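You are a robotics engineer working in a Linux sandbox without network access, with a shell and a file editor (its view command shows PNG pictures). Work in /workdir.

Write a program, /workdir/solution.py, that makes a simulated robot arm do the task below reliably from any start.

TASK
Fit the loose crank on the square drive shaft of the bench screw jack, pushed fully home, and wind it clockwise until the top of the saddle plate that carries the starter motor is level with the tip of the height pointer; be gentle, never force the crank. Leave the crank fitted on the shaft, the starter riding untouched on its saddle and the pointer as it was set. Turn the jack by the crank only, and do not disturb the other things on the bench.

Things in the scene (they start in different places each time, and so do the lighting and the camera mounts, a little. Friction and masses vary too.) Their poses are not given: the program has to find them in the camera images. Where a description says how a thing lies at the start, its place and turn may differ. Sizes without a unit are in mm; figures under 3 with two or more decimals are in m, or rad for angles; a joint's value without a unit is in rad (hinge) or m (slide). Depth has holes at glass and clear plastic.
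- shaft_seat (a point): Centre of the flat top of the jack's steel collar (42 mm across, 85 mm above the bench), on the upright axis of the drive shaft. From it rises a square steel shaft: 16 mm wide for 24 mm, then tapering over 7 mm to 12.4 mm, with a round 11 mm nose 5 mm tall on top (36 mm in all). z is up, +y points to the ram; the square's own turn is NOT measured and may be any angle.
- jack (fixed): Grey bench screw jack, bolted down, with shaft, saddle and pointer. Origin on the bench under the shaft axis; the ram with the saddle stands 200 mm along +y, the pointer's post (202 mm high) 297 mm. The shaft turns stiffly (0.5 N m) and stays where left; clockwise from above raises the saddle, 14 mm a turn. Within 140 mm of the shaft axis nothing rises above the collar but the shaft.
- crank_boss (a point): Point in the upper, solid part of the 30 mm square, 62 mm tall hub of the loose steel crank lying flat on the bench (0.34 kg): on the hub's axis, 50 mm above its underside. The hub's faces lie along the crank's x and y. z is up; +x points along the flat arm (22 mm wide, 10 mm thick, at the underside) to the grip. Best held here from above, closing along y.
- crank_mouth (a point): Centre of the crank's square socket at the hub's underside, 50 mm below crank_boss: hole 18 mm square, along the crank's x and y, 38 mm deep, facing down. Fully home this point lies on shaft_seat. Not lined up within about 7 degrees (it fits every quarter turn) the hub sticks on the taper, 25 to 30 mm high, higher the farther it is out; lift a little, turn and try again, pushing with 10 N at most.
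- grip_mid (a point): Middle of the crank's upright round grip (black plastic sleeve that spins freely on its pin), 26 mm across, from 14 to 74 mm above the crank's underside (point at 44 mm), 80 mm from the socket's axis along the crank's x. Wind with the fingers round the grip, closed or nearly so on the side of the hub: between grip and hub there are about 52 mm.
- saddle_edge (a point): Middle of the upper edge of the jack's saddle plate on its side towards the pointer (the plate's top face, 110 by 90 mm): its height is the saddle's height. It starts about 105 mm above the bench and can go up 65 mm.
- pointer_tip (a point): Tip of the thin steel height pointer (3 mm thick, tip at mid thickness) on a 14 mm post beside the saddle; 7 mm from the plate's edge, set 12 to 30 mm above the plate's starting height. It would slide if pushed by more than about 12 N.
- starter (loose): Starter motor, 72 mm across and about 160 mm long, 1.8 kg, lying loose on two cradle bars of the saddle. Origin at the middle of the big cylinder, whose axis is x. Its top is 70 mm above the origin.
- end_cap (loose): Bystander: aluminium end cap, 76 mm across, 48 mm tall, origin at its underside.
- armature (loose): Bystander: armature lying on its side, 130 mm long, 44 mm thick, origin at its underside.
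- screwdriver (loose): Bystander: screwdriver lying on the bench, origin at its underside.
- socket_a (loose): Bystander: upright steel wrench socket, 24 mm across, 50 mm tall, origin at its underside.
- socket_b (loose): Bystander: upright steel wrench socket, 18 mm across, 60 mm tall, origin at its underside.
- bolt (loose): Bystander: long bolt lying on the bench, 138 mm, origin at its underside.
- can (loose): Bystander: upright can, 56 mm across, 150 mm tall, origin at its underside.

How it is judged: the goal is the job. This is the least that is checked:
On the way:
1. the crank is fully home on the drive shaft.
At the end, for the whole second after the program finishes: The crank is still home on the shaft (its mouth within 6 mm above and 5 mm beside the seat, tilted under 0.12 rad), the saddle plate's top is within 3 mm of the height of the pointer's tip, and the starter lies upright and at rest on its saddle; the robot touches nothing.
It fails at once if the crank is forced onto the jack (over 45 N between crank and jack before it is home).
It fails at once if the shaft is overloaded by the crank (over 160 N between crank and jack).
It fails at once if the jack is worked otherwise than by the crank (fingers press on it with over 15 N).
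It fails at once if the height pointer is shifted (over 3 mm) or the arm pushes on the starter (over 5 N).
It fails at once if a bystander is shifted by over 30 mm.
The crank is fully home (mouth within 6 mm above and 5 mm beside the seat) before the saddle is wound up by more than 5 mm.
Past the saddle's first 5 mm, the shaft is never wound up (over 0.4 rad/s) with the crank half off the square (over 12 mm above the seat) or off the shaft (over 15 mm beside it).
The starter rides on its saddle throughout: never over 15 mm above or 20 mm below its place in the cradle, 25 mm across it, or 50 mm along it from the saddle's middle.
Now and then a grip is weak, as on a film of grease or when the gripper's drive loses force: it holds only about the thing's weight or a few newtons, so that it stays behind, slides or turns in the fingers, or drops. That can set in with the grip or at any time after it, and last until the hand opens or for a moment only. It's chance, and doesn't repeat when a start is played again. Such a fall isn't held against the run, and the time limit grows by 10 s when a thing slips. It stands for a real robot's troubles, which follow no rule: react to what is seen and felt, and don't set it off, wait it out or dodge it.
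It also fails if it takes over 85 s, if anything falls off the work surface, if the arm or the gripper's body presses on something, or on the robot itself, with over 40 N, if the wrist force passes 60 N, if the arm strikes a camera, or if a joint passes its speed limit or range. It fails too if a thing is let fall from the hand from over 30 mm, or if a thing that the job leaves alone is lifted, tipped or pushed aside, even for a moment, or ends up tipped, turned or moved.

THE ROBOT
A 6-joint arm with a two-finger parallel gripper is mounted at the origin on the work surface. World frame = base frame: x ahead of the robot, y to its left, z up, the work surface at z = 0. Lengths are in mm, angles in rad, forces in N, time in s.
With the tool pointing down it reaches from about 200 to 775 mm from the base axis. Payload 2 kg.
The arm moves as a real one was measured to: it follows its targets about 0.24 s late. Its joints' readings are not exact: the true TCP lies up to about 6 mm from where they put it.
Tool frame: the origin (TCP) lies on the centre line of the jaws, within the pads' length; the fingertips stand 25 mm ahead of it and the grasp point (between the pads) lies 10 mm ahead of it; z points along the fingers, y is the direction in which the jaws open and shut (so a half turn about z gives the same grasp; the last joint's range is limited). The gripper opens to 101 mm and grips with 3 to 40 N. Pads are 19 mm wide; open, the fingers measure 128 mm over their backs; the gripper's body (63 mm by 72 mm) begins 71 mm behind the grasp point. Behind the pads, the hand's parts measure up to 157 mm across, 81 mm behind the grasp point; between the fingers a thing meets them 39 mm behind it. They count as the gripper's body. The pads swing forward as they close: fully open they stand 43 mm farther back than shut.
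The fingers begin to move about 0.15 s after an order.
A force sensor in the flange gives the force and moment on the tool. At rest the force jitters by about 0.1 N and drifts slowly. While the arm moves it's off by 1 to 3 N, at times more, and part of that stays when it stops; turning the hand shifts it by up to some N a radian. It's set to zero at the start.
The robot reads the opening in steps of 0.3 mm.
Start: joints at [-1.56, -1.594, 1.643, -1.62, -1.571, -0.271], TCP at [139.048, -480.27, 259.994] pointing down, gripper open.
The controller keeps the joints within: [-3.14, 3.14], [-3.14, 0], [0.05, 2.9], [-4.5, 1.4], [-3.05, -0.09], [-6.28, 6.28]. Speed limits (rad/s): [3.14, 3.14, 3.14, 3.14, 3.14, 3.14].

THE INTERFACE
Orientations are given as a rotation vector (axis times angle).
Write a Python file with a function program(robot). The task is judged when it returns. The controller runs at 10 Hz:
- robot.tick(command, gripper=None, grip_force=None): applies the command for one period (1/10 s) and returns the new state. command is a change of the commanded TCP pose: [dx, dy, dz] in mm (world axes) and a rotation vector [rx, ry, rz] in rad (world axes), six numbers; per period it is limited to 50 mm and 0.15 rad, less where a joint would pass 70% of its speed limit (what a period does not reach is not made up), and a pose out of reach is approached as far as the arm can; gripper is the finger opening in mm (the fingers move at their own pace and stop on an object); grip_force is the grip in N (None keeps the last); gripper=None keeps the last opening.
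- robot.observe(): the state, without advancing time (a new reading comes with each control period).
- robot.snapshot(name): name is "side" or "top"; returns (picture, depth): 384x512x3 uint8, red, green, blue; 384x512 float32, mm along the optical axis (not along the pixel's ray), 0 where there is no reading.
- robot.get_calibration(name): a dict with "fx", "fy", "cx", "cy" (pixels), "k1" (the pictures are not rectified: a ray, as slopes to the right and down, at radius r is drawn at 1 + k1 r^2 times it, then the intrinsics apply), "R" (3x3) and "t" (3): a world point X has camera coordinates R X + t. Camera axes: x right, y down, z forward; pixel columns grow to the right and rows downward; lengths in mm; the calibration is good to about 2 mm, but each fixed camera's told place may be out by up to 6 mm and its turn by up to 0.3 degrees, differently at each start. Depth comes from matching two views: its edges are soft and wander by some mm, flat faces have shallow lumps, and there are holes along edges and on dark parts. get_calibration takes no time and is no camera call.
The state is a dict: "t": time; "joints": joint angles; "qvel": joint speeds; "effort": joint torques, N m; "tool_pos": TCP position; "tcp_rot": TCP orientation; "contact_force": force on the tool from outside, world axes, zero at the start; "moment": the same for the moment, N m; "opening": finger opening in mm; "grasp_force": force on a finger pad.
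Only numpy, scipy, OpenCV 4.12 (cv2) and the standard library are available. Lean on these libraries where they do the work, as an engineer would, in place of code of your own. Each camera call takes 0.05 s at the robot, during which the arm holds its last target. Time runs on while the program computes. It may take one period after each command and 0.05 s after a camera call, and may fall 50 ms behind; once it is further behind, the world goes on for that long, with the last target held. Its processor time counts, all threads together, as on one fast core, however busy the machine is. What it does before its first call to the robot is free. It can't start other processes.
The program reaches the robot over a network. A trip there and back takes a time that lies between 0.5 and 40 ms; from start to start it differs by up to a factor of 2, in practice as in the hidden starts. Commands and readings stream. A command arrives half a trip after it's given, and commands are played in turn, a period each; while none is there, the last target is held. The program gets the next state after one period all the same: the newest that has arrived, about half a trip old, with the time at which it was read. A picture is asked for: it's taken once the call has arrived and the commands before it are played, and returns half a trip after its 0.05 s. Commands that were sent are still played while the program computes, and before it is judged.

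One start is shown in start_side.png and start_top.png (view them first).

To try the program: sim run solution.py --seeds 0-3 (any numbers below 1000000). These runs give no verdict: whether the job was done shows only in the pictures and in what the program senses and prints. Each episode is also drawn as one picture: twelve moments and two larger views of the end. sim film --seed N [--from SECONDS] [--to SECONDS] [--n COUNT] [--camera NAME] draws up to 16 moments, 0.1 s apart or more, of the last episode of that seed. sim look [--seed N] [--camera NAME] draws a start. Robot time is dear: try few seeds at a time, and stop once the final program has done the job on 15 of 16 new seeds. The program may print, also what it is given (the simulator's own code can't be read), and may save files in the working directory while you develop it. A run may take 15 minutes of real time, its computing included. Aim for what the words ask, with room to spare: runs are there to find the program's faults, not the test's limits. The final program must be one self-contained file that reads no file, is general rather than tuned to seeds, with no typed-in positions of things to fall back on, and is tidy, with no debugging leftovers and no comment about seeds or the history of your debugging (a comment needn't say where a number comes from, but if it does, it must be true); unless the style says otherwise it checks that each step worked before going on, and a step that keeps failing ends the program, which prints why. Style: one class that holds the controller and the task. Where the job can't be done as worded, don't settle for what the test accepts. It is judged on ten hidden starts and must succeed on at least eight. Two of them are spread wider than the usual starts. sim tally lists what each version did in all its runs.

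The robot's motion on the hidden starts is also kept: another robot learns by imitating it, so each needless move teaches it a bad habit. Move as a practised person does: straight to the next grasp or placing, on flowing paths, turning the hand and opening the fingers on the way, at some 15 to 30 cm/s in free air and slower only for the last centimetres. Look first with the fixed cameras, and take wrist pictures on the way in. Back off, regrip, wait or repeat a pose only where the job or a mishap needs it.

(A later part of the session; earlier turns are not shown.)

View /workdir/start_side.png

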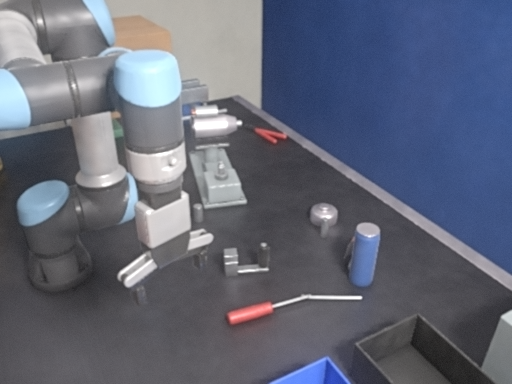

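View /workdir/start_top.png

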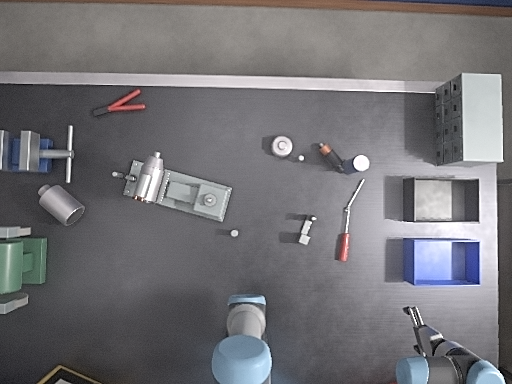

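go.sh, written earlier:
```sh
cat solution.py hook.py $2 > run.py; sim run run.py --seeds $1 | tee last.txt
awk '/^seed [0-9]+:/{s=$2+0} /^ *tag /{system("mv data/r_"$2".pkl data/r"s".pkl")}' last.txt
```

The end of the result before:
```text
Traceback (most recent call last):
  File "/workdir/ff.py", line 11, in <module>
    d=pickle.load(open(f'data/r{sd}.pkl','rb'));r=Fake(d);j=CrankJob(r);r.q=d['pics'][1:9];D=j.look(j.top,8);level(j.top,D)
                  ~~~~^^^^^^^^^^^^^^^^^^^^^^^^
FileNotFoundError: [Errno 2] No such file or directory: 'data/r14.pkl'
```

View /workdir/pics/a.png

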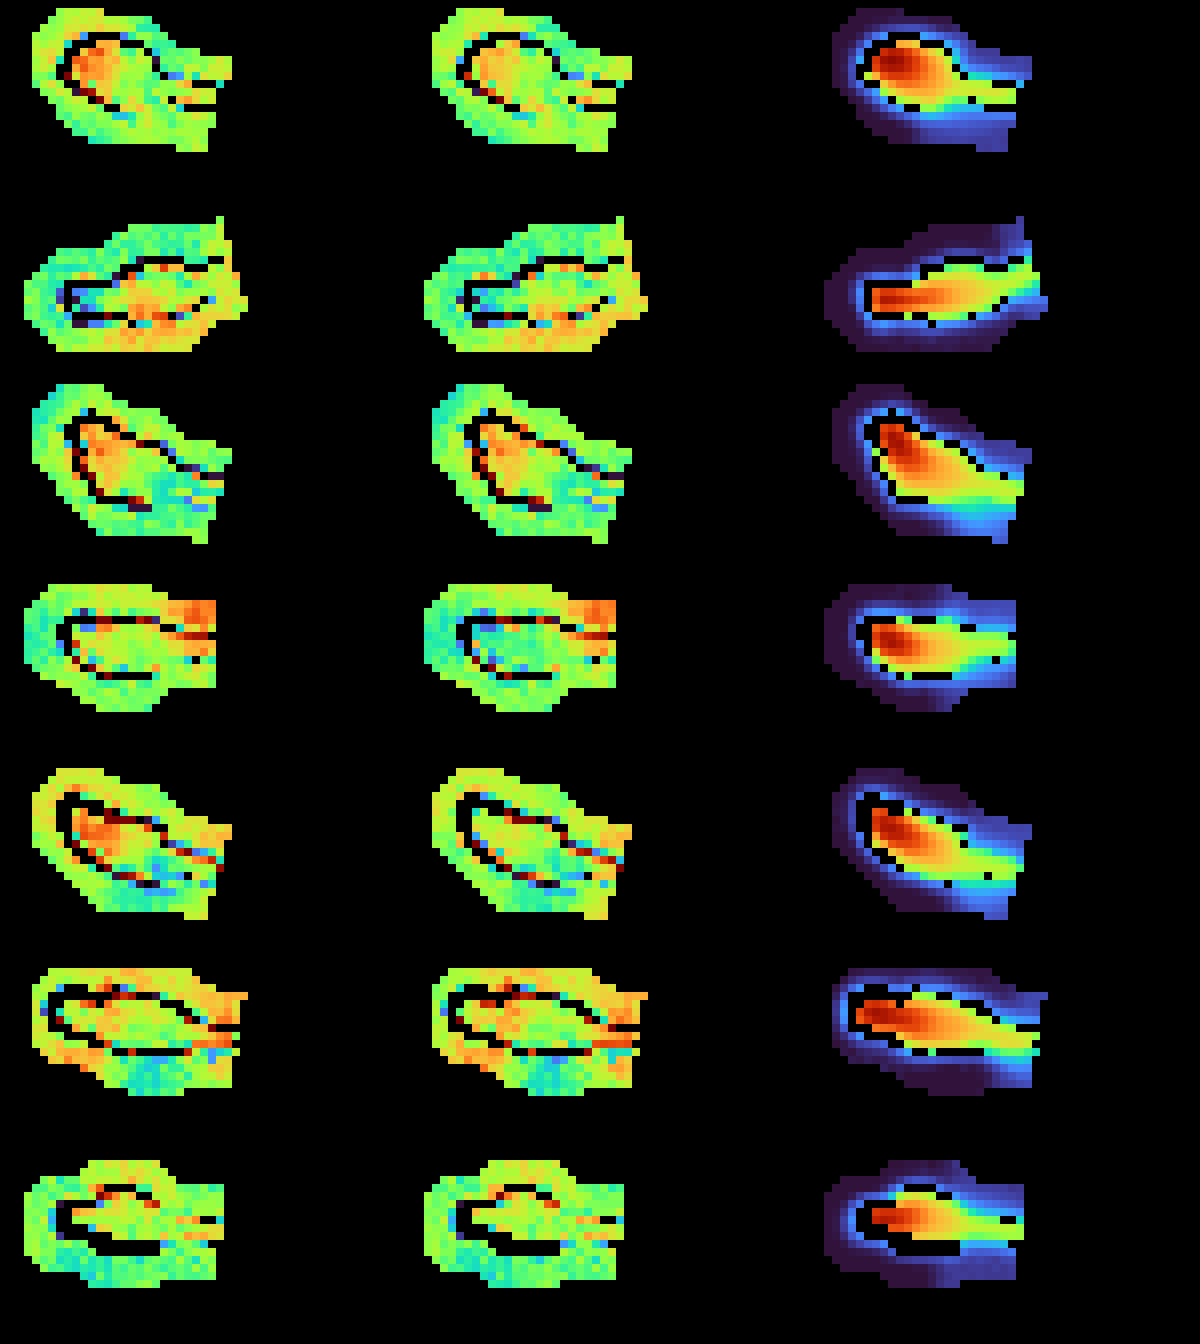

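```bash
cd /workdir && cat -n solution.py
```

```bash
cd /workdir && ls -la . data | head -120; cat go.sh hook.py fn.sh xf.py xp.py ff.py ed.py lg.py; sim tally | tail -40
```

```text
     1	"""Fit the crank on the screw jack and wind the saddle up to the height pointer.
     2	
     3	Things are located by drawing simple solid models as the depth cameras would see
     4	them and fitting the drawings to the pictures. The crank is fitted by feel. The
     5	pointer is too thin for the cameras to give its height closely, so it is gauged
     6	with a light touch, and the saddle is raised by counting turns.
     7	
     8	Units: mm, rad, N, N m, s. A pose is (x, y, z, yaw, pitch, roll). With no pitch or
     9	roll the hand points down, and its jaws close across the yaw direction.
    10	"""
    11	from types import SimpleNamespace
    12	
    13	import cv2
    14	import numpy as np
    15	from scipy import ndimage, optimize
    16	from scipy.spatial.transform import Rotation
    17	
    18	# The robot
    19	DT = 0.1
    20	LAG = 0.145             # time constant with which the arm follows
    21	REACH = 785.0           # farthest the wrist is taken from the base axis
    22	STIFFNESS = 18.0        # of a fingertip contact, N/mm
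    23	LEVER = 0.34            # moment read per newton of side force at the pads, m
    24	PADS, TIPS = 10.0, 21.0     # from the TCP to the grasp point, and to where shut fingertips touch
    25	WRIST_BACK = 308.0      # from the TCP back to the wrist
    26	WRIST_INSET = 4.0       # the wrist's cap is seen this much nearer the base than the fingers are
    27	SWING = 0.7             # the pads swing forward this far as they tighten
    28	OPEN = 54.0
    29	PINCH, SQUEEZE = 5.0, 40.0
    30	BLUR = {"top": 1.15, "side": 1.3}   # softness of depth edges, pixels
    31	
    32	# The jack
    33	SEAT_Z = 85.0
    34	SQUARE_H, TAPER_H, NOSE_H = 24.0, 31.0, 36.0    # where each part of the shaft ends, over the seat
    35	SADDLE_Z = 105.0
    36	RISE = (12.0, 30.0)     # range of the pointer over the saddle
    37	POST_Y, POST_Z = 297.0, 202.0
    38	LEAD = 14.0 / (2 * np.pi)   # saddle rise per radian
    39	
    40	# The crank
    41	HUB, GRIP = 30.0, 26.0      # widths
    42	THROW, TAIL = 80.0, 91.0    # from the hub's axis to the grip's, and to the arm's end
    43	SINK = 2.3              # how far the hub beds into the taper under a light push
    44	PLAY = 0.22             # turn of the hand round the shaft before the shaft follows
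    45	
    46	# The moves
    47	HOLD = 56.0             # TCP over the crank's underside when holding its hub or grip
    48	CARRY_Z = SEAT_Z + NOSE_H + HOLD + 30
    49	CLEAR_Z = 255.0         # fingertips pass over the starter at this height
    50	WIND_RATE = 1.6
    51	
    52	# Solids: ("box", x0, x1, y0, y1, z0, z1), upright ("cyl", x, y, r, z0, z1),
    53	# and ("rod", y, z, r, x0, x1) along x. A body is (solids, pose).
    54	JACK = [("box", -64, 64, -58, 318, 0, 12), ("box", -49.5, 49.5, -49.5, 49.5, 0, 70),
    55	        ("box", -30, 30, 45, 200, 0, 44), ("cyl", 0, 0, 21, 70, 85),
    56	        ("cyl", 0, 0, 9, 85, 113), ("cyl", 0, 0, 5.5, 113, 121)]
    57	SADDLE = [("box", -55, 55, 155, 245, -8, 0)]
    58	STARTER = [("rod", 200, 52, 36, -60, 50), ("rod", 200, 52, 28, 50, 85), ("rod", 200, 102, 20, -47, 23)]
    59	POST = [("box", -64, 64, -60, 21, 0, 12), ("cyl", 0, 0, 14, 12, 25), ("cyl", 0, 0, 7, 12, POST_Z)]
    60	POINTER = [("cyl", 0, 0, 13.5, -8, 8), ("box", -5, 5, -41, 0, -1.5, 1.5)]
    61	CRANK = [("box", -15, 15, -15, 15, 0, 62), ("box", 0, TAIL, -11, 11, 0, 10),
    62	         ("cyl", THROW, 0, 13, 14, 74), ("cyl", THROW, 0, 7, 10, 77)]
    63	CRANK_BOUNDS = (-15, 93, -15, 15, 0, 77)
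    64	WRIST = [("cyl", 0, 0, 38, 205, 350), ("cyl", 0, 0, 36.5, 350, 362),
    65	         ("cyl", 0, 0, 32, 362, 368), ("rod", 0, 311, 38, -110, 0)]
    66	HAND = [("box", -18, 18, -36, 36, 116, 177), ("box", -14.5, 14.5, -33, 33, 75, 116),
    67	        ("box", -11, 11, -38, 38, 35, 75), ("box", -9.5, 9.5, -27, 27, -10, 35)]
    68	
    69	# Points on the upper faces, for the coarse search. The first lies over the origin.
    70	JACK_MARKS = np.array(
    71	    [(0, 0, 117), (-40, 295, 12), (40, 295, 12)]
    72	    + [(x, y, 70) for x in (-38, 0, 38) for y in (-38, 0, 38) if x or y]
    73	    + [(x, y, z) for y in (75, 105, 135) for x, z in ((-48, 12), (-18, 44), (18, 44), (48, 12))], float)
    74	CRANK_MARKS = np.array(
    75	    [(0, 0, 62), (8, 8, 60), (8, -8, 60), (-8, 8, 60), (-8, -8, 60),
    76	     (80, 0, 76), (86, 0, 72), (74, 0, 72), (80, 6, 72), (80, -6, 72),
    77	     (34, 0, 10), (42, 0, 10), (50, 0, 10), (42, 22, 0), (42, -22, 0)], float)
    78	
    79	
    80	def wrap(angle, period=2 * np.pi):
    81	    return (angle + period / 2) % period - period / 2
    82	
    83	
    84	def deadband(value, width):
    85	    return value - np.clip(value, -width, width)
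    86	
    87	
    88	def bell(value, width):
    89	    return np.exp(-0.5 * (value / width) ** 2)
    90	
    91	
    92	def turn(yaw, pitch=0.0, roll=0.0):
    93	    return Rotation.from_euler("ZYX", [yaw, pitch, roll]).as_matrix()
    94	
    95	
    96	def heading(yaw):
    97	    return np.array([np.cos(yaw), np.sin(yaw)])
    98	
    99	
   100	def moved(pose, offset):
   101	    """The pose, shifted along its own axes."""
   102	    return np.r_[pose[:3] + turn(*pose[3:]) @ offset, pose[3:]]
   103	
   104	
   105	def corners(bounds, pose):
   106	    grid = np.meshgrid(bounds[0:2], bounds[2:4], bounds[4:6])
   107	    return np.stack(grid, -1).reshape(-1, 3) @ turn(*pose[3:]).T + pose[:3]
   108	
   109	
   110	def make_camera(name, calibration):
   111	    cam = SimpleNamespace(name=name, blur=BLUR[name], **calibration)
   112	    matrix = np.array([[cam.fx, 0, cam.cx], [0, cam.fy, cam.cy], [0, 0, 1]])
   113	    pixels = np.dstack(np.meshgrid(np.arange(512.0), np.arange(384.0)))
   114	    slopes = cv2.undistortPoints(pixels.reshape(-1, 1, 2), matrix, np.array([cam.k1, 0, 0, 0]))
   115	    cam.rays = np.dstack([slopes.reshape(384, 512, 2), np.ones((384, 512))]) @ cam.R
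   116	    cam.eye = -cam.R.T @ cam.t
   117	    return cam
   118	
   119	
   120	def project(cam, xyz):
   121	    local = (xyz - cam.eye) @ cam.R.T
   122	    slopes = local[..., :2] / local[..., 2:]
   123	    slopes = slopes * (1 + cam.k1 * (slopes ** 2).sum(-1, keepdims=True))
   124	    return slopes * [cam.fx, cam.fy] + [cam.cx, cam.cy]
   125	
   126	
   127	def cloud(cam, depth):
   128	    return cam.eye + cam.rays * depth[..., None]
   129	
   130	
   131	def window(cam, xyz, pad=8):
   132	    uv = project(cam, xyz).astype(int)
   133	    low, high = np.maximum(uv.min(0) - pad, 0), uv.max(0) + pad + 2
   134	    return np.s_[low[1]:high[1], low[0]:high[0]]
   135	
   136	
   137	def level(cam, depth):
   138	    """Correct the camera's tilt and height so that the bench lies at z = 0."""
   139	    xyz = cloud(cam, depth)[::3, ::3].reshape(-1, 3)
   140	    xyz = xyz[(abs(xyz[:, 2]) < 20) & (xyz[:, 0] > 200) & (np.hypot(xyz[:, 0], xyz[:, 1]) < 800)]
   141	    design = np.c_[xyz[:, :2], np.ones(len(xyz))]
   142	    bench = np.ones(len(xyz), bool)
   143	    for tolerance in (8, 6, 6):
   144	        plane = np.linalg.lstsq(design[bench], xyz[bench, 2], rcond=None)[0]
   145	        bench = abs(design @ plane - xyz[:, 2]) < tolerance
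   146	    fix = Rotation.from_rotvec([-plane[1], plane[0], 0]).as_matrix()
   147	    cam.rays, cam.R = cam.rays @ fix.T, cam.R @ fix.T
   148	    cam.eye[2] = (fix @ (cam.eye - xyz[bench].mean(0)))[2]
   149	
   150	
   151	def cast(cam, rays, bodies):
   152	    """Depth at which each ray first meets a body; inf where it meets none."""
   153	    depth = np.full(rays.shape[:2], np.inf, np.float32)
   154	    for solids, pose in bodies:
   155	        rotation = turn(*pose[3:])
   156	        eye = ((cam.eye - pose[:3]) @ rotation).tolist()
   157	        ray = np.ascontiguousarray(np.moveaxis(rays @ rotation, -1, 0) + 1e-12, np.float32)
   158	        for kind, *size in solids:
   159	            if kind == "box":
   160	                near, far = -np.inf, np.inf
   161	                slabs = [(k, size[2 * k], size[2 * k + 1]) for k in range(3)]
   162	            else:
   163	                i, j, k = (0, 1, 2) if kind == "cyl" else (1, 2, 0)
   164	                p, q = eye[i] - size[0], eye[j] - size[1]
   165	                norm = ray[i] ** 2 + ray[j] ** 2
   166	                middle = -(p * ray[i] + q * ray[j]) / norm
   167	                half = np.sqrt(np.maximum(size[2] ** 2 * norm - (p * ray[j] - q * ray[i]) ** 2, 0)) / norm
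   168	                near, far = middle - half, middle + half
   169	                slabs = [(k, size[3], size[4])]
   170	            for k, low, high in slabs:
   171	                a, b = (float(low) - eye[k]) / ray[k], (float(high) - eye[k]) / ray[k]
   172	                near, far = np.maximum(near, np.minimum(a, b)), np.minimum(far, np.maximum(a, b))
   173	            depth = np.where((near < far) & (near < depth), near, depth)
   174	    return depth
   175	
   176	
   177	def fill(image, gaps):
   178	    return image[tuple(ndimage.distance_transform_edt(gaps, return_distances=False, return_indices=True))]
   179	
   180	
   181	def without(cam, depth, solids, pose):
   182	    """The depth picture with its holes filled, and bare bench in place of a thing."""
   183	    thing = ndimage.binary_dilation(np.isfinite(cast(cam, cam.rays, [(solids, pose)])), iterations=4)
   184	    return np.where(thing, -cam.eye[2] / cam.rays[..., 2], fill(depth, np.isnan(depth)))
   185	
   186	
   187	def fit(cam, depth, region, model, start, steps, margins=(5, 3)):
   188	    """Fit model(parameters) -> bodies to the depth picture around the points in region.
   189	
   190	    Returns the parameters and the share of the model's pixels that agree with the picture.
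   191	    """
   192	    win = window(cam, region)
   193	    seen = depth[win]
   194	    holes = np.isnan(seen)
   195	    rays = cv2.resize(cam.rays[win], None, fx=2, fy=2)
   196	    bench = -cam.eye[2] / cam.rays[win][..., 2]
   197	    inner = np.pad(np.ones(np.subtract(seen.shape, 8), bool), 4)
   198	    seen_slope = np.hypot(*np.gradient(fill(seen, holes)))
   199	    x = np.array(start, float)
   200	
   201	    def draw(x):
   202	        fine = cast(cam, rays, model(x))
   203	        fine = np.where(np.isfinite(fine), fine, behind)
   204	        return cv2.GaussianBlur(cv2.resize(fine, seen.shape[::-1], interpolation=cv2.INTER_AREA), (0, 0), cam.blur)
   205	
   206	    def misfit(x):
   207	        return ((draw(x) - seen) / noise)[used]
   208	
   209	    def slopes(x):
   210	        return np.stack([(misfit(x + d / 2) - misfit(x - d / 2)) / d.sum() for d in np.diag(steps)], 1)
   211	
   212	    for margin in margins:
   213	        outside = ndimage.distance_transform_edt(np.isinf(cast(cam, cam.rays[win], model(x))))
   214	        behind = cv2.resize(fill(seen / bench, (outside <= margin) | holes) * bench, None, fx=2, fy=2)
   215	        noise = np.hypot(3, 0.5 * np.maximum(np.hypot(*np.gradient(draw(x))), seen_slope))
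   216	        used = (outside <= margin) & inner & ~holes
   217	        x = optimize.least_squares(misfit, x, slopes, x_scale=steps, loss="cauchy", f_scale=2,
   218	                                   ftol=2e-3, max_nfev=12).x
   219	    return x, np.mean(abs(misfit(x)[outside[used] == 0]) < 3)
   220	
   221	
   222	def search(cam, depth, marks):
   223	    """Coarse (x, y, yaw) of a thing on the bench, and the marks' mean height error there."""
   224	    xyz = cloud(cam, depth)
   225	    height = np.nan_to_num(xyz[..., 2], nan=-99)
   226	    reach = np.hypot(xyz[..., 0], xyz[..., 1])
   227	    peaks = (abs(height - marks[0, 2]) < 12) & (height > ndimage.maximum_filter(height, 5) - 6)
   228	    spots = xyz[peaks & (reach > 200) & (reach < 800)] * [1, 1, 0]
   229	    best = (np.inf, 0.0, 0.0, 0.0)
   230	    for yaw in np.linspace(-np.pi, np.pi, 120 if len(spots) else 0):
   231	        uv = np.rint(project(cam, spots[:, None] + marks @ turn(yaw).T)).astype(int)
   232	        error = abs(height[uv[..., 1].clip(0, 383), uv[..., 0].clip(0, 511)] - marks[:, 2])
   233	        cost = np.minimum(error, 20).mean(1)
   234	        best = min(best, (cost.min(), *spots[cost.argmin(), :2], yaw))
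   235	    return np.array(best[1:]), best[0]
   236	
   237	
   238	def surface_distance(xyz, solids):
   239	    """Signed distance from each point to a set of boxes and upright cylinders."""
   240	    distances = []
   241	    for kind, *size in solids:
   242	        if kind == "box":
   243	            beyond = np.maximum(size[0::2] - xyz, xyz - size[1::2])
   244	        else:
   245	            beyond = np.c_[np.hypot(*(xyz[:, :2] - size[:2]).T) - size[2],
   246	                           np.maximum(size[3] - xyz[:, 2], xyz[:, 2] - size[4])]
   247	        distances.append(np.linalg.norm(np.maximum(beyond, 0), axis=1) + np.minimum(beyond.max(1), 0))
   248	    return np.min(distances, 0)
   249	
   250	
   251	def next_try(tries):
   252	    """The likeliest yaw of the square, from each (yaw, height) at which the hub has stuck so far."""
   253	    squares = tries[-1][0] + np.radians(np.arange(-45.0, 45.0))
   254	    offsets = np.linspace(-4, 4, 41)[:, None]      # error common to all the heights
   255	    belief = bell(offsets, 0.8)
   256	    for yaw, height in tries:
   257	        out = abs(wrap(yaw - squares, np.pi / 2))
   258	        spread = np.cos(out) + np.sin(out)
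   259	        on_taper = SQUARE_H - SINK + (16 - 18 / spread) * 7 / 3.6
   260	        caught = 0.8 * bell(9 - 6.2 * spread, 1.2)  # chance that the rim lands on the taper's flat top
   261	        belief = belief * (out > 0.1) * (0.01 + (1 - caught) * bell(on_taper + offsets - height, 0.5)
   262	                                         + caught * bell(TAPER_H - 0.5 + offsets - height, 0.5))
   263	    chance = ndimage.gaussian_filter1d(belief.sum(0), 4, mode="wrap")
   264	    return squares[np.argmax(chance * (1 - 0.1 * abs(squares - tries[0][0])))]
   265	
   266	
   267	class CrankJob:
   268	    """The arm's controller and the task."""
   269	
   270	    def __init__(self, robot):
   271	        self.robot = robot
   272	        self.top, self.side = (make_camera(name, robot.get_calibration(name)) for name in ("top", "side"))
   273	        self.state = robot.observe()
   274	        x_axis = Rotation.from_rotvec(self.state["tcp_rot"]).apply([1, 0, 0])
   275	        self.target = np.r_[self.state["tool_pos"], np.arctan2(x_axis[1], x_axis[0]), 0, 0]
   276	        self.start = self.target[:3].copy()
   277	        self.legs = []              # steps still to be sent of the moves under way
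   278	        self.shift = np.zeros(3)    # a place as the top camera sees it, less the same as the arm reads it
   279	        self.scene = None           # top depth picture without the crank
   280	        self.jack = None            # the jack's pose as the top camera sees it
   281	        self.jack_side = None       # its position as the side camera sees it
< truncated lines 282-525 >
...e on the hub's axis, this far from the underside of a crank that the top camera sees."""
   526	        return moved(crank, [0, 0, height]) - np.r_[self.shift, 0, 0, 0]
   527	
   528	    def pick(self, crank):
   529	        self.face(crank[3])
   530	        self.glide(self.hand_on(crank, max(205 - crank[2], 130)), 250, overlap=4, gripper=OPEN)
   531	        self.glide(self.hand_on(crank, 110), 160)
   532	        if not crank[4:].any():
   533	            self.sight_wrist()
   534	        return self.lower(self.hand_on(crank, HOLD - SWING), 110) and self.grasp(HUB)
   535	
   536	    def carry(self):
   537	        """Bring the crank over the shaft, broadside to the side camera. False if it slips on the way."""
   538	        def slipping():
   539	            return not self.holding(HUB)
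   540	
   541	        sight = self.jack[:2] - self.side.eye[:2]
   542	        swing = wrap(np.arctan2(sight[1], sight[0]) - np.pi / 2 - self.target[3], np.pi)
   543	        over = np.r_[self.jack[:2] - self.shift[:2], CARRY_Z, self.target[3] + deadband(swing, 0.2), 0, 0]
   544	        near_jack = np.linalg.norm(over[:2] - self.target[:2]) < 120
   545	        if not (self.glide(self.at_height(CARRY_Z), overlap=0 if near_jack else 4, stop=slipping)
   546	                and self.glide(over, stop=slipping)):
   547	            return False
   548	        self.hold(3)
   549	        self.sight_wrist()
   550	        return self.sight_held_crank() and not slipping()
   551	
   552	    def held_pose(self, yaw, height):
   553	        """Hand pose that puts the held crank's mouth on the shaft's axis, this high over the seat."""
   554	        return moved(np.r_[self.axis, SEAT_Z + height, yaw, 0, 0], [-self.slide, 0, HOLD])
   555	
   556	    def press(self, ledge):
   557	        """Lower the crank with a light push, giving way sideways, until it stops. Returns the mouth's height.
   558	
   559	        If it lands higher than `ledge` it is beside the hole, and is slid in a widening circle.
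   560	        """
   561	        yaw, rest, rest_twist = self.target[3], self.feel(), self.state["moment"][2]
   562	        stalled, spiral = [], 0.0
   563	        for tick in range(150):
   564	            force = self.feel() - rest
   565	            push, side = force[2], np.linalg.norm(force[:2])
   566	            height = self.state["tool_pos"][2] - SEAT_Z - HOLD
   567	            stalled = stalled + [height] if push > 3 else []
   568	            if not self.holding(HUB) or spiral > 22:
   569	                break
   570	            if push < 1.5 and side < 0.25:      # clear of the shaft: follow the sensor's drift
   571	                rest[2] += push * max(1 / (tick + 1), 0.1)
   572	            # Aiming only a little below the hand bounds the push; least where flat faces may meet.
   573	            lead = np.interp(height, [2, 5, 10, 20, 23, 29.5, 31.5], [1.0, 2.2, 5.0, 5.0, 2.4, 2.4, 1.3])
   574	            goal = height - np.interp(push, [0.5, 4.5, 8], [lead, 0.25, -0.4])
   575	            if push < 1.5:
   576	                goal = min(goal, self.target[2] - SEAT_Z - HOLD)
   577	            searching = height > ledge and push > 2.3
   578	            self.axis += force[:2] * min(0.16 * deadband(side, 4 if searching else 0.3), 0.5) / max(side, 0.3)
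   579	            if searching:
   580	                before = np.sqrt(spiral) * heading(spiral)
   581	                spiral += 0.7 / np.sqrt(spiral + 1.5)
   582	                self.axis += 1.3 * (np.sqrt(spiral) * heading(spiral) - before)
   583	                goal += 0.2
   584	            else:
   585	                wait = 1 if height < 1.5 else 3 if side < 1.5 or height < 3 else 7
   586	                if len(stalled) >= wait and stalled[-wait] - height < 0.1 * wait:
   587	                    break
   588	            if height < SQUARE_H:
   589	                yaw += np.clip(deadband(self.state["moment"][2] - rest_twist, 0.025), -0.02, 0.02) * (push > 1)
   590	            self.send(self.held_pose(yaw, goal))
   591	        return height
   592	
   593	    def seat(self):
   594	        """Press the crank on the shaft; where it sticks on the taper, lift it, turn and try again. True once home."""
   595	        self.lower(self.held_pose(self.target[3], NOSE_H + 3), 55, limit=4)
   596	        tries, ledge = [], TAPER_H + 2.5
   597	        for _ in range(7):
   598	            height = self.press(ledge)
   599	            if height < 3.5:
   600	                return self.between_fingers(HUB)
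   601	            if not self.holding(HUB) or not SQUARE_H - 4 < height < TAPER_H + 2.5:
   602	                return False
   603	            if height > TAPER_H - 1:
   604	                ledge = height - 1
   605	            tries.append((self.target[3], height))
   606	            self.glide(self.held_pose(self.target[3], TAPER_H + 2), 60)
   607	            twist = self.state["moment"][2]
   608	            if not self.glide(self.held_pose(next_try(tries), TAPER_H + 1.5),
   609	                              stop=lambda: abs(self.state["moment"][2] - twist) > 0.25):
   610	                return False
   611	        return False
   612	
   613	    def set_down(self):
   614	        """Stand a crank that has slipped in the fingers on the bench. True if the hand is still at its hub."""
   615	        def lost():
   616	            return not self.between_fingers(HUB)
   617	
   618	        if self.target[2] > HOLD + 45:
   619	            place = self.free_place()
   620	            if self.target[2] < CARRY_Z - 10:
   621	                self.glide(self.at_height(CARRY_Z), overlap=1)
   622	            if not (self.glide(np.r_[place, CARRY_Z + 10, self.target[3], 0, 0], overlap=2, stop=lost)
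   623	                    and self.glide(np.r_[place, 125, self.target[3], 0, 0], stop=lost)):
   624	                return False
   625	        down = self.at_height(HOLD - SWING)
   626	        if not self.lower(down, 35, limit=3):
   627	            # It hangs tipped and its far end has landed: ease the grip and let it swing level about that end.
   628	            self.hold(1, PINCH)
   629	            reach = np.sqrt(max(TAIL ** 2 + (HOLD - PADS) ** 2 - (self.target[2] - PADS) ** 2, 20 ** 2))
   630	            if lost() or not self.lower(moved(down, [reach - TAIL, 0, 0]), 45, limit=15):
   631	                return False
   632	        self.hold(2)
   633	        return not lost()
   634	
   635	    def roll_up(self, crank):
   636	        """Roll a crank that lies on its side or back a quarter turn towards standing, and put it on the bench."""
   637	        way = np.sign(crank[5])
   638	        hub = self.hand_on(crank, 40)[:3] + [0, 0, 5]
   639	        hand = moved(np.r_[hub, crank[3] + np.pi / 2, -way * np.pi / 4, 0], [0, 0, PADS])
   640	        self.face(hand[3])
   641	        self.glide(moved(hand, [0, 0, 50]) + [0, 0, 130, 0, 0, 0], overlap=3, gripper=OPEN)
   642	        self.glide(moved(hand, [0, 0, 50]), overlap=2)
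   643	        if self.lower(hand, 70) and self.grasp(HUB):
   644	            place = self.free_place() - THROW / 2 * heading(crank[3])
   645	            upright = moved(np.r_[place, 47, hand[3], -hand[4], 0], [0, 0, PADS])
   646	            self.glide(self.at_height(CARRY_Z), overlap=3)
   647	            self.glide(np.r_[upright[:2], CARRY_Z, upright[3:]], overlap=3)
   648	            self.lower(upright, 110)
   649	            self.touch(22)
   650	
   651	    def fit_crank(self):
   652	        """Get the crank home on the shaft and let go of it. Returns its angle."""
   653	        held = self.pick(self.spot)
   654	        for _ in range(5):
   655	            if held and self.carry() and self.seat():
   656	                angle = self.target[3]
   657	                self.let_go()
   658	                return angle
   659	            self.hold(2)
   660	            on_square = self.axis is not None and np.linalg.norm(self.target[:3] - self.held_pose(0, 0)[:3]) < 20
   661	            if held and not on_square and self.between_fingers(HUB) and self.set_down():
   662	                self.let_go()
   663	                held = self.grasp(HUB)
   664	                continue
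   665	            self.withdraw(50, overlap=2)
   666	            self.glide(self.at_height(self.start[2]), overlap=3)
   667	            self.glide(np.r_[0.7 * self.start[:2] + 0.3 * self.spot[:2], self.start[2], self.target[3], 0, 0], 260)
   668	            crank = self.find_fallen_crank(self.look(self.top, 4))
   669	            upness = turn(*crank[3:])[2, 2]
   670	            if upness > 0.988:
   671	                crank[4:] = 0
   672	                if np.linalg.norm(crank[:2] - self.jack[:2]) < 9 and crank[2] < SEAT_Z + 3.5:
   673	                    return crank[3]
   674	                if crank[2] < 5:
   675	                    crank[2] = 0
   676	            held = upness > 0.6 and self.pick(crank)
   677	            if upness <= 0.6:
   678	                self.roll_up(crank)
   679	        raise RuntimeError("the crank could not be fitted in five attempts")
   680	
   681	    # ----------------------------------------------------- gauging and winding
   682	
   683	    def gauge(self, pointer):
   684	        """Height of the pointer's tip, by a light touch on the top of its post and then on its blade."""
   685	        yaw = pointer[3] + np.pi / 2
   686	        leans = [lean for lean in np.linspace(0, 0.22, 12)
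   687	                 if np.linalg.norm(pointer[:2] - WRIST_BACK * np.sin(lean) * heading(yaw)) < REACH]
   688	        if not leans:
   689	            print("The pointer is out of reach; going by the camera's rougher reading of its height.")
   690	            return pointer[2]
   691	
   692	        def fingertips(along, z):
   693	            """Hand pose with the fingertips' edge nearest the saddle this far beyond the post's axis, at height z."""
   694	            edge = pointer[:2] - self.shift[:2] + along * heading(yaw)
   695	            return moved(np.r_[edge, z, yaw, -leans[0], 0], [9.5, 0, TIPS])
   696	
   697	        self.face(yaw)
   698	        self.glide(self.at_height(CLEAR_Z + TIPS), overlap=3)
   699	        self.glide(fingertips(-4, CLEAR_Z - 10), 240, overlap=2, gripper=0.0)
   700	        self.glide(fingertips(-4, POST_Z + 3), 70)
   701	        post = self.touch(10)
   702	        self.glide(fingertips(-4, POST_Z + 7), overlap=1)
   703	        self.glide(fingertips(-41, POST_Z + 7), 150, overlap=1)
   704	        blade = self.touch(20) if self.lower(fingertips(-41, pointer[2] + 7), 90, limit=5) else None
   705	        self.glide(fingertips(-41 - 60 * leans[0], CLEAR_Z), 180, overlap=1)
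   706	        if post is None or blade is None:
   707	            raise RuntimeError("the fingertips did not find the pointer")
   708	        return POST_Z - (post - blade) - 1.5
   709	
   710	    def circle(self, angle, radius=THROW, height=HOLD):
   711	        return np.r_[self.axis + radius * heading(angle), SEAT_Z + height, self.target[3], 0, 0]
   712	
   713	    def wind(self, start, end, rest):
   714	        """Take the held grip round the shaft, giving way to what strains the crank. Returns the angle reached."""
   715	        steps = np.convolve(np.ones(int(abs(end - start) / (WIND_RATE * DT)) + 1), np.hanning(10)[1:-1])
   716	        steps = np.r_[steps * (end - start) / steps.sum(), 0, 0]
   717	        radius, lift, reached = THROW, 0.0, start
   718	        for angle, step in zip(start + np.cumsum(steps), steps):
   719	            force = self.feel() - rest
   720	            x, y = self.state["tool_pos"][:2] - self.axis
   721	            reached += wrap(np.arctan2(y, x) - reached)
   722	            if not self.holding(GRIP) or np.linalg.norm(force) > 35:
   723	                self.send(self.circle(reached, radius, HOLD + lift))
   724	                break
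   725	            strain = np.clip(force[:2] @ heading(reached), -20, 20)
   726	            self.axis += 0.025 * strain * heading(reached)
   727	            radius += 0.04 * strain
   728	            lift = np.clip(lift + 0.02 * deadband(force[2] - 2, 1.5), -2, 2)
   729	            lagging = np.hypot(1, LAG * step / DT)      # a lagging arm draws a smaller circle
   730	            self.send(self.circle(angle, radius * lagging + 0.08 * strain, HOLD + lift))
   731	        return reached
   732	
   733	    def wind_up(self, angle, rise):
   734	        """Wind the saddle up by `rise`, taking the grip afresh if it slips, and leave the crank."""
   735	        end = angle - rise / LEAD - PLAY
   736	        self.glide(self.circle(angle, height=CLEAR_Z + TIPS - SEAT_Z), 240, overlap=3, gripper=OPEN)
   737	        for _ in range(5):
   738	            self.glide(self.circle(angle, height=HOLD + 65), 170)
   739	            angle = self.sight_fitted_crank(angle)
   740	            if angle is None:
   741	                raise RuntimeError("the crank is not home on the shaft")
   742	            if angle - end < 0.35:
   743	                return
   744	            if self.lower(self.circle(angle, height=HOLD - SWING), 110):
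   745	                rest = self.feel()
   746	                if self.grasp(GRIP):
   747	                    angle = self.wind(angle, end, rest)
   748	            self.let_go()
   749	        self.withdraw(65)
   750	        raise RuntimeError("the grip keeps slipping or the crank binds")
   751	
   752	    def run(self):
   753	        level(self.side, self.look(self.side, 1))
   754	        depth = self.look(self.top, 8)
   755	        level(self.top, depth)
   756	        self.jack = self.find_standing(depth, "jack", JACK, JACK_MARKS, (-64, 64, -58, 120, 0, 70))
   757	        self.spot = self.find_standing(depth, "crank", CRANK, CRANK_MARKS, CRANK_BOUNDS)
   758	        pointer = self.find_pointer(depth)
   759	        saddle, agreement = self.find_saddle(depth, SADDLE_Z)
   760	        if agreement < 0.7:
   761	            raise RuntimeError("the starter is not to be seen on its saddle")
   762	        self.scene = without(self.top, depth, CRANK, self.spot)
   763	
   764	        angle = self.fit_crank()
   765	        tip = self.gauge(pointer)
   766	        if not RISE[0] - 4 < tip - saddle < RISE[1] + 4:
   767	            raise RuntimeError(f"the pointer reads {tip - saddle:.0f} mm over the saddle, which cannot be")
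   768	        self.wind_up(angle, tip - saddle)
   769	
   770	        seen, agreement = self.find_saddle(self.look(self.top, 2), tip)
   771	        if agreement > 0.9 and abs(seen - tip) > 4:
   772	            raise RuntimeError(f"after winding, the saddle is seen {seen - tip:+.0f} mm from the pointer")
   773	        print(f"Crank fitted, saddle wound up by {tip - saddle:.1f} mm.")
   774	
   775	
   776	def program(robot):
   777	    try:
   778	        CrankJob(robot).run()
   779	    except RuntimeError as reason:
   780	        print("Stopped:", reason)
```

```text
.:
total 888
drwxr-xr-x  4 agent agent   4096 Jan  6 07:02 .
drwxr-xr-x 23 root  root    4096 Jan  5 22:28 ..
-rw-r--r--  1 agent agent   1416 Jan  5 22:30 a1.py
-rw-r--r--  1 agent agent   1885 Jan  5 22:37 a10.py
-rw-r--r--  1 agent agent   1694 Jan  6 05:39 a11.py
-rw-r--r--  1 agent agent    555 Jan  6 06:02 a12.py
-rw-r--r--  1 agent agent    646 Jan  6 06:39 a13.py
-rw-r--r--  1 agent agent    979 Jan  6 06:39 a14.py
-rw-r--r--  1 agent agent    781 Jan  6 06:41 a15.py
-rw-r--r--  1 agent agent   1116 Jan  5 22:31 a2.py
-rw-r--r--  1 agent agent    430 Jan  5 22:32 a3.py
-rw-r--r--  1 agent agent    541 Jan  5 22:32 a4.py
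-rw-r--r--  1 agent agent   1316 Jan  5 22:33 a5.py
-rw-r--r--  1 agent agent    798 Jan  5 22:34 a6.py
-rw-r--r--  1 agent agent   2475 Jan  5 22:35 a7.py
-rw-r--r--  1 agent agent   1551 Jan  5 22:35 a8.py
-rw-r--r--  1 agent agent   1384 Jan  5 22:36 a9.py
-rw-r--r--  1 agent agent  27943 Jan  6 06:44 body.txt
-rw-r--r--  1 agent agent    552 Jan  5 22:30 cap.py
drwxr-xr-x  2 agent agent   4096 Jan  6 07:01 data
-rw-r--r--  1 agent agent   2240 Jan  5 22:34 dev.py
-rw-r--r--  1 agent agent    877 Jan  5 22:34 e1.py
-rw-r--r--  1 agent agent    288 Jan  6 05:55 ed.py
-rw-r--r--  1 agent agent  13367 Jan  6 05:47 edit1.py
-rw-r--r--  1 agent agent   4535 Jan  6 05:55 edit2.py
-rw-r--r--  1 agent agent   4136 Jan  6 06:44 edit3.py
-rw-r--r--  1 agent agent   1337 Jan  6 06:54 edit4.py
-rw-r--r--  1 agent agent   2569 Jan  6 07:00 edit5.py
-rw-r--r--  1 agent agent   1457 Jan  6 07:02 ff.py
-rw-r--r--  1 agent agent    137 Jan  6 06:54 fn.sh
-rw-r--r--  1 agent agent    171 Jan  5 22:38 go.sh
-rw-r--r--  1 agent agent   1998 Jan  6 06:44 hook.py
-rw-r--r--  1 agent agent   1342 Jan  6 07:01 last.txt
-rw-r--r--  1 agent agent    497 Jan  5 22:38 lg.py
-rw-r--r--  1 agent agent    691 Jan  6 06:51 mc.py
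-rw-r--r--  1 agent agent   1302 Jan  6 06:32 o.txt
-rw-r--r--  1 agent agent    373 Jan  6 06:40 o0.txt
-rw-r--r--  1 agent agent    363 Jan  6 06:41 o1.txt
-rw-r--r--  1 agent agent  21853 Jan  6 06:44 old_solution.py
-rw-r--r--  1 agent agent   6286 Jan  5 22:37 per.py
drwxr-xr-x  2 agent agent   4096 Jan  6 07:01 pics
-rw-r--r--  1 agent agent   8460 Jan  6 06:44 pt.py
-rw-r--r--  1 agent agent  41821 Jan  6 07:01 run.py
-rw-r--r--  1 agent agent    551 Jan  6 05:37 sh.py
-rw-r--r--  1 agent agent  38990 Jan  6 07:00 solution.py
-rw-r--r--  1 agent agent 251677 Jan  1  1970 start_side.png
-rw-r--r--  1 agent agent 270716 Jan  1  1970 start_top.png
-rw-r--r--  1 agent agent   3348 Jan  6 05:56 t1.txt
-rw-r--r--  1 agent agent    338 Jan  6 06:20 tl.py
-rw-r--r--  1 agent agent   1865 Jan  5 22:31 v.py
-rw-r--r--  1 agent agent    743 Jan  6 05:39 wl.py
-rw-r--r--  1 agent agent    511 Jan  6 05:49 x1.py
-rw-r--r--  1 agent agent    762 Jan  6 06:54 xf.py
-rw-r--r--  1 agent agent    405 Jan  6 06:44 xp.py
-rw-r--r--  1 agent agent   1332 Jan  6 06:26 xt.py
-rw-r--r--  1 agent agent   1457 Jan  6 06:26 xt2.py
-rw-r--r--  1 agent agent    833 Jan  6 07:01 xx.py

data:
total 886716
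drwxr-xr-x 2 agent agent     4096 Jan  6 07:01 .
drwxr-xr-x 4 agent agent     4096 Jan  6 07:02 ..
-rw-r--r-- 1 agent agent  4390098 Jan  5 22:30 burst_-8.156_0.pkl
-rw-r--r-- 1 agent agent  4390098 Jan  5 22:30 burst_-8.156_1.pkl
-rw-r--r-- 1 agent agent  4390098 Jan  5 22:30 burst_-8.156_2.pkl
-rw-r--r-- 1 agent agent  4390098 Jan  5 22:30 burst_-8.156_3.pkl
-rw-r--r-- 1 agent agent 27044382 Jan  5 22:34 e1_-8.2.pkl
-rw-r--r-- 1 agent agent 27015002 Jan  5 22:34 e1_12.0.pkl
-rw-r--r-- 1 agent agent 20613424 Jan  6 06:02 p0.pkl
-rw-r--r-- 1 agent agent 21495024 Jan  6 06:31 p1.pkl
-rw-r--r-- 1 agent agent 21495024 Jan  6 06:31 p2.pkl
-rw-r--r-- 1 agent agent 21495024 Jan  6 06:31 p3.pkl
-rw-r--r-- 1 agent agent 21495024 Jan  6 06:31 p4.pkl
-rw-r--r-- 1 agent agent 16205424 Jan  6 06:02 p5.pkl
-rw-r--r-- 1 agent agent 16205424 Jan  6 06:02 p6.pkl
-rw-r--r-- 1 agent agent 35871623 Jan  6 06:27 r0.pkl
-rw-r--r-- 1 agent agent 35896109 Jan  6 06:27 r1.pkl
-rw-r--r-- 1 agent agent 24955620 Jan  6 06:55 r10.pkl
-rw-r--r-- 1 agent agent 30451019 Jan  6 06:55 r11.pkl
-rw-r--r-- 1 agent agent 30460987 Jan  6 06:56 r12.pkl
-rw-r--r-- 1 agent agent 30572191 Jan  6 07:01 r13.pkl
-rw-r--r-- 1 agent agent 34540294 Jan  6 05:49 r1b.pkl
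-rw-r--r-- 1 agent agent 40176988 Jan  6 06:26 r1m.pkl
-rw-r--r-- 1 agent agent 35881534 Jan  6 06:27 r2.pkl
-rw-r--r-- 1 agent agent 34589813 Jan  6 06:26 r2m.pkl
-rw-r--r-- 1 agent agent 35892028 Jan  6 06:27 r3.pkl
-rw-r--r-- 1 agent agent 40064816 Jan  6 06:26 r3m.pkl
-rw-r--r-- 1 agent agent 35883283 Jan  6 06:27 r4.pkl
-rw-r--r-- 1 agent agent 40156225 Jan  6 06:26 r4m.pkl
-rw-r--r-- 1 agent agent 40143408 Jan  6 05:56 r5.pkl
-rw-r--r-- 1 agent agent 40146846 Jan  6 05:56 r6.pkl
-rw-r--r-- 1 agent agent 23669128 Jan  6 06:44 r7.pkl
-rw-r--r-- 1 agent agent 23654995 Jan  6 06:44 r8.pkl
-rw-r--r-- 1 agent agent 23726144 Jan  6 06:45 r9.pkl
-rw-r--r-- 1 agent agent  5506689 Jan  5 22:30 s0.pkl
-rw-r--r-- 1 agent agent 11012097 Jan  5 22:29 s1.pkl
-rw-r--r-- 1 agent agent 11012097 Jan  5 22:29 s2.pkl
-rw-r--r-- 1 agent agent 11012097 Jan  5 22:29 s3.pkl
-rw-r--r-- 1 agent agent 11012097 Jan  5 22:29 s4.pkl
-rw-r--r-- 1 agent agent 11012097 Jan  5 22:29 s5.pkl
cat solution.py hook.py $2 > run.py; sim run run.py --seeds $1 | tee last.txt
awk '/^seed [0-9]+:/{s=$2+0} /^ *tag /{system("mv data/r_"$2".pkl data/r"s".pkl")}' last.txt

import pickle, time
np.set_printoptions(legacy='1.25',linewidth=200,precision=2,suppress=True)
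LAST=[0];_fit=fit
def fit(*a,**k):
    r=_fit(*a,**k);LAST[0]=(r[0],round(float(r[1]),2));return r
class Rec:
    def __init__(s,r): s.r=r;s.log=[];s.pics=[];s.job=None;s.phase=''
    def observe(s): return s.r.observe()
    def get_calibration(s,n): return s.r.get_calibration(n)
    def tick(s,c,g=None,f=None):
        st=s.r.tick(c,g,f);s.log.append((s.phase,s.job.target.copy(),st));return st
    def snapshot(s,n):
        p=s.r.snapshot(n);s.pics.append((s.phase,n,p[0],p[1],s.r.observe()));return p
QUIET={'at_height','face','between_fingers','holding','hand_on','let_go','grasp','feel','held_pose','send','hold','glide','look','circle','run'}
def tweak(job,rec): pass
def after(job,rec): pass
def program(robot):
    rec=Rec(robot);job=rec.job=CrankJob(rec);calls=[]
    def wrapm(n,f):
        def g(*a,**k):
            old=rec.phase;rec.phase=n;t=robot.observe()['t'];r=f(*a,**k);rec.phase=old
            print('%.1f-%.1f'%(t,robot.observe()['t']),n,r,(job.axis,round(np.degrees(job.target[3]))) if n in ('press','wind','approach') else job.target[:2] if n=='close_on' else job.shift if n=='sight_wrist' else (LAST[0],job.axis) if n[:5] in ('sight',) or n=='find_fallen_crank' else '');calls.append((n,r,None if job.axis is None else job.axis.copy(),job.state));return r
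        return g
    for n in vars(CrankJob):
        if n[0]!='_' and n not in QUIET: setattr(job,n,wrapm(n,getattr(job,n)))
    tweak(job,rec)
    try: job.run();after(job,rec)
    except RuntimeError as e: print('STOPPED',e)
    finally:
        pk={}
        for l in rec.log: pk[l[0]]=max(pk.get(l[0],0),round(float(np.linalg.norm(l[2]['contact_force']))))
        print('peak',pk)
        tag='%.2f'%robot.get_calibration('top')['t'][0];print('tag',tag)
        pickle.dump(dict(log=rec.log,pics=rec.pics[:46],calls=calls,cal={n:robot.get_calibration(n) for n in ('top','side')}),open('data/r_%s.pkl'%tag,'wb'))
f () 
{ 
    ( cat xf.py;
    echo "FAULTS=$2;SHORT='$3'" ) > xx.py;
    bash go.sh $1 xx.py | grep -vE "find_st|find_po|find_sad|tag"
}
def tweak(job,rec):
    real=rec.r;F=dict(n=0,on=0,i=0,t=0)
    class R:
        def __getattr__(s,n): return getattr(real,n)
        def tick(s,c,g,f):
            if F['i']<len(FAULTS):
                ph,n,kind=FAULTS[F['i']]
                if rec.phase==ph: F['n']+=1
                if F['n']>=n and not F['on']: F['on']=1;F['t']=0;print('FAULT',kind,real.observe()['t'])
                if F['on']:
                    F['t']+=1
                    if g is not None and g>45: F.update(on=0,n=0,i=F['i']+1)
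                    elif kind=='weak': f=3.
                    else: g=36. if F['t']<kind else 0.
            return real.tick(c,g,f)
    rec.r=R()
    if SHORT:
        def stop(*a): raise RuntimeError('test over')
        setattr(job,SHORT,stop)
T=[]
def tweak(job,rec):
    f=job.touch
    def t(n): T.append(f(n));return T[-1]
    job.touch=t
def after(job,rec):
    yaw=job.jack[3]+np.pi/2;job.face(yaw)
    at=lambda z:np.r_[moved(job.jack,[38,150,0])[:2]-job.shift[:2],z,yaw,0,0]
    job.glide(at(215),gripper=0.);job.lower(at(T[1]+4),40,3);z=job.touch(12);job.glide(at(215))
    print('PLATE - TIP',None if z is None else round(z-(T[1]-1.5),2))
import pickle,sys,time
from solution import *
np.set_printoptions(linewidth=200,precision=2,suppress=True)
class Fake:
    def __init__(s,d): s.d=d;s.q=[]
    def get_calibration(s,n): return s.d['cal'][n]
    def observe(s): return s.d['pics'][0][4]
    def snapshot(s,n): p=s.q.pop(0);return p[2],p[3]
rows=[]
for sd in sys.argv[1:]:
    d=pickle.load(open(f'data/r{sd}.pkl','rb'));r=Fake(d);j=CrankJob(r);r.q=d['pics'][1:9];D=j.look(j.top,8);level(j.top,D)
    j.jack=j.find_standing(D,'',JACK,JACK_MARKS,(-64,64,-58,120,0,70));j.spot=j.find_standing(D,'',CRANK,CRANK_MARKS,CRANK_BOUNDS);j.scene=without(j.top,D,CRANK,j.spot)
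    r.q=[p for p in d['pics'] if p[0] in('fit_crank','refind')]
    while len(r.q)>=4:
        I=r.q[0][2];D=j.look(j.top,4);t=time.time()
        try: p=j.find_fallen_crank(D)
        except RuntimeError as e: print(e);p=j.jack
        print(sd,p,j.jack[:2],round(time.time()-t,2))
        c=p[:3] if np.linalg.norm(p[:2]-j.jack[:2])>200 else j.jack[:3]+[0,0,100]
        u,v=project(j.top,c).astype(int);w=np.s_[v-50:v+50,u-50:u+50]
        col=lambda x:cv2.applyColorMap(np.clip(np.nan_to_num(x)*1.1,0,255).astype(np.uint8),cv2.COLORMAP_TURBO)
        M=np.minimum(cast(j.top,j.top.rays,[(CRANK,p)]),j.scene)
        rows.append(np.hstack([x[w] for x in (I[...,::-1],col(cloud(j.top,D)[...,2]),col(j.scene-D),col(cloud(j.top,M)[...,2]))]))
cv2.imwrite('pics/a.png',cv2.resize(np.vstack(rows),None,fx=3,fy=3,interpolation=0))
import re
class Ed:
    def __init__(s): s.t=open('solution.py').read()
    def rep(s,a,b): assert s.t.count(a)==1,(s.t.count(a),a); s.t=s.t.replace(a,b)
    def span(s,a,b,new): i=s.t.index(a);j=s.t.index(b,i); s.t=s.t[:i]+new+s.t[j:]
    def save(s): open('solution.py','w').write(s.t)
import pickle,sys,numpy as np
np.set_printoptions(linewidth=200,precision=2,suppress=True,floatmode='fixed')
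d=pickle.load(open(f'data/r{sys.argv[1]}.pkl','rb'))
for ph,c,s in [l for l in d['log'] if l[0] in sys.argv[2].split(',')][::int(sys.argv[3]) if len(sys.argv)>3 else 1]:
    print('%5.1f %s cmd %.1f %.1f %.1f %.0f z %.1f F %.1f %.1f %.1f M %d %d %d g %.1f %.0f'%(s['t'],ph[:5],*c[:3],np.degrees(c[3]),s['tool_pos'][2],*s['contact_force'],*s['moment']*1000,s['opening'],s['grasp_force']))
versions 1-4: 10 runs
version 5, run.py: 2 runs, on seeds 1-2; peak wrist force 60 N, highest fall 0 mm, largest shift of a thing to be left alone 0 mm
version 6, run.py: 2 runs, on seeds 1,3; peak wrist force 26 N, highest fall 0 mm, largest shift of a thing to be left alone 0 mm
version 7, run.py: 1 runs, on seeds 1; peak wrist force 23 N, highest fall 0 mm, largest shift of a thing to be left alone 0 mm
version 8, run.py: 3 runs, on seeds 4-6; peak wrist force 26 N, highest fall 0 mm, largest shift of a thing to be left alone 0 mm
version 9, run.py: 5 runs, on seeds 0-4; peak wrist force 8 N, highest fall 0 mm, largest shift of a thing to be left alone 0 mm
version 10, run.py: 3 runs, on seeds 7-9; peak wrist force 22 N, highest fall 0 mm, largest shift of a thing to be left alone 0 mm
version 11, run.py: 1 runs, on seeds 10; peak wrist force 25 N, highest fall 0 mm, largest shift of a thing to be left alone 0 mm
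version 12, run.py: 1 runs, on seeds 11; peak wrist force 30 N, highest fall 88 mm, largest shift of a thing to be left alone 0 mm
version 13, run.py: 1 runs, on seeds 12; peak wrist force 29 N, highest fall 123 mm, largest shift of a thing to be left alone 0 mm
version 14, run.py: 1 runs, on seeds 13; peak wrist force 10 N, highest fall 0 mm, largest shift of a thing to be left alone 0 mm
version 15, run.py: 1 runs, on seeds 14; peak wrist force 60 N, highest fall 46 mm, largest shift of a thing to be left alone 0 mm
version 16, run.py: 1 runs, on seeds 15; peak wrist force 65 N, highest fall 0 mm, largest shift of a thing to be left alone 0 mm
The program as it stands hasn't run.
```

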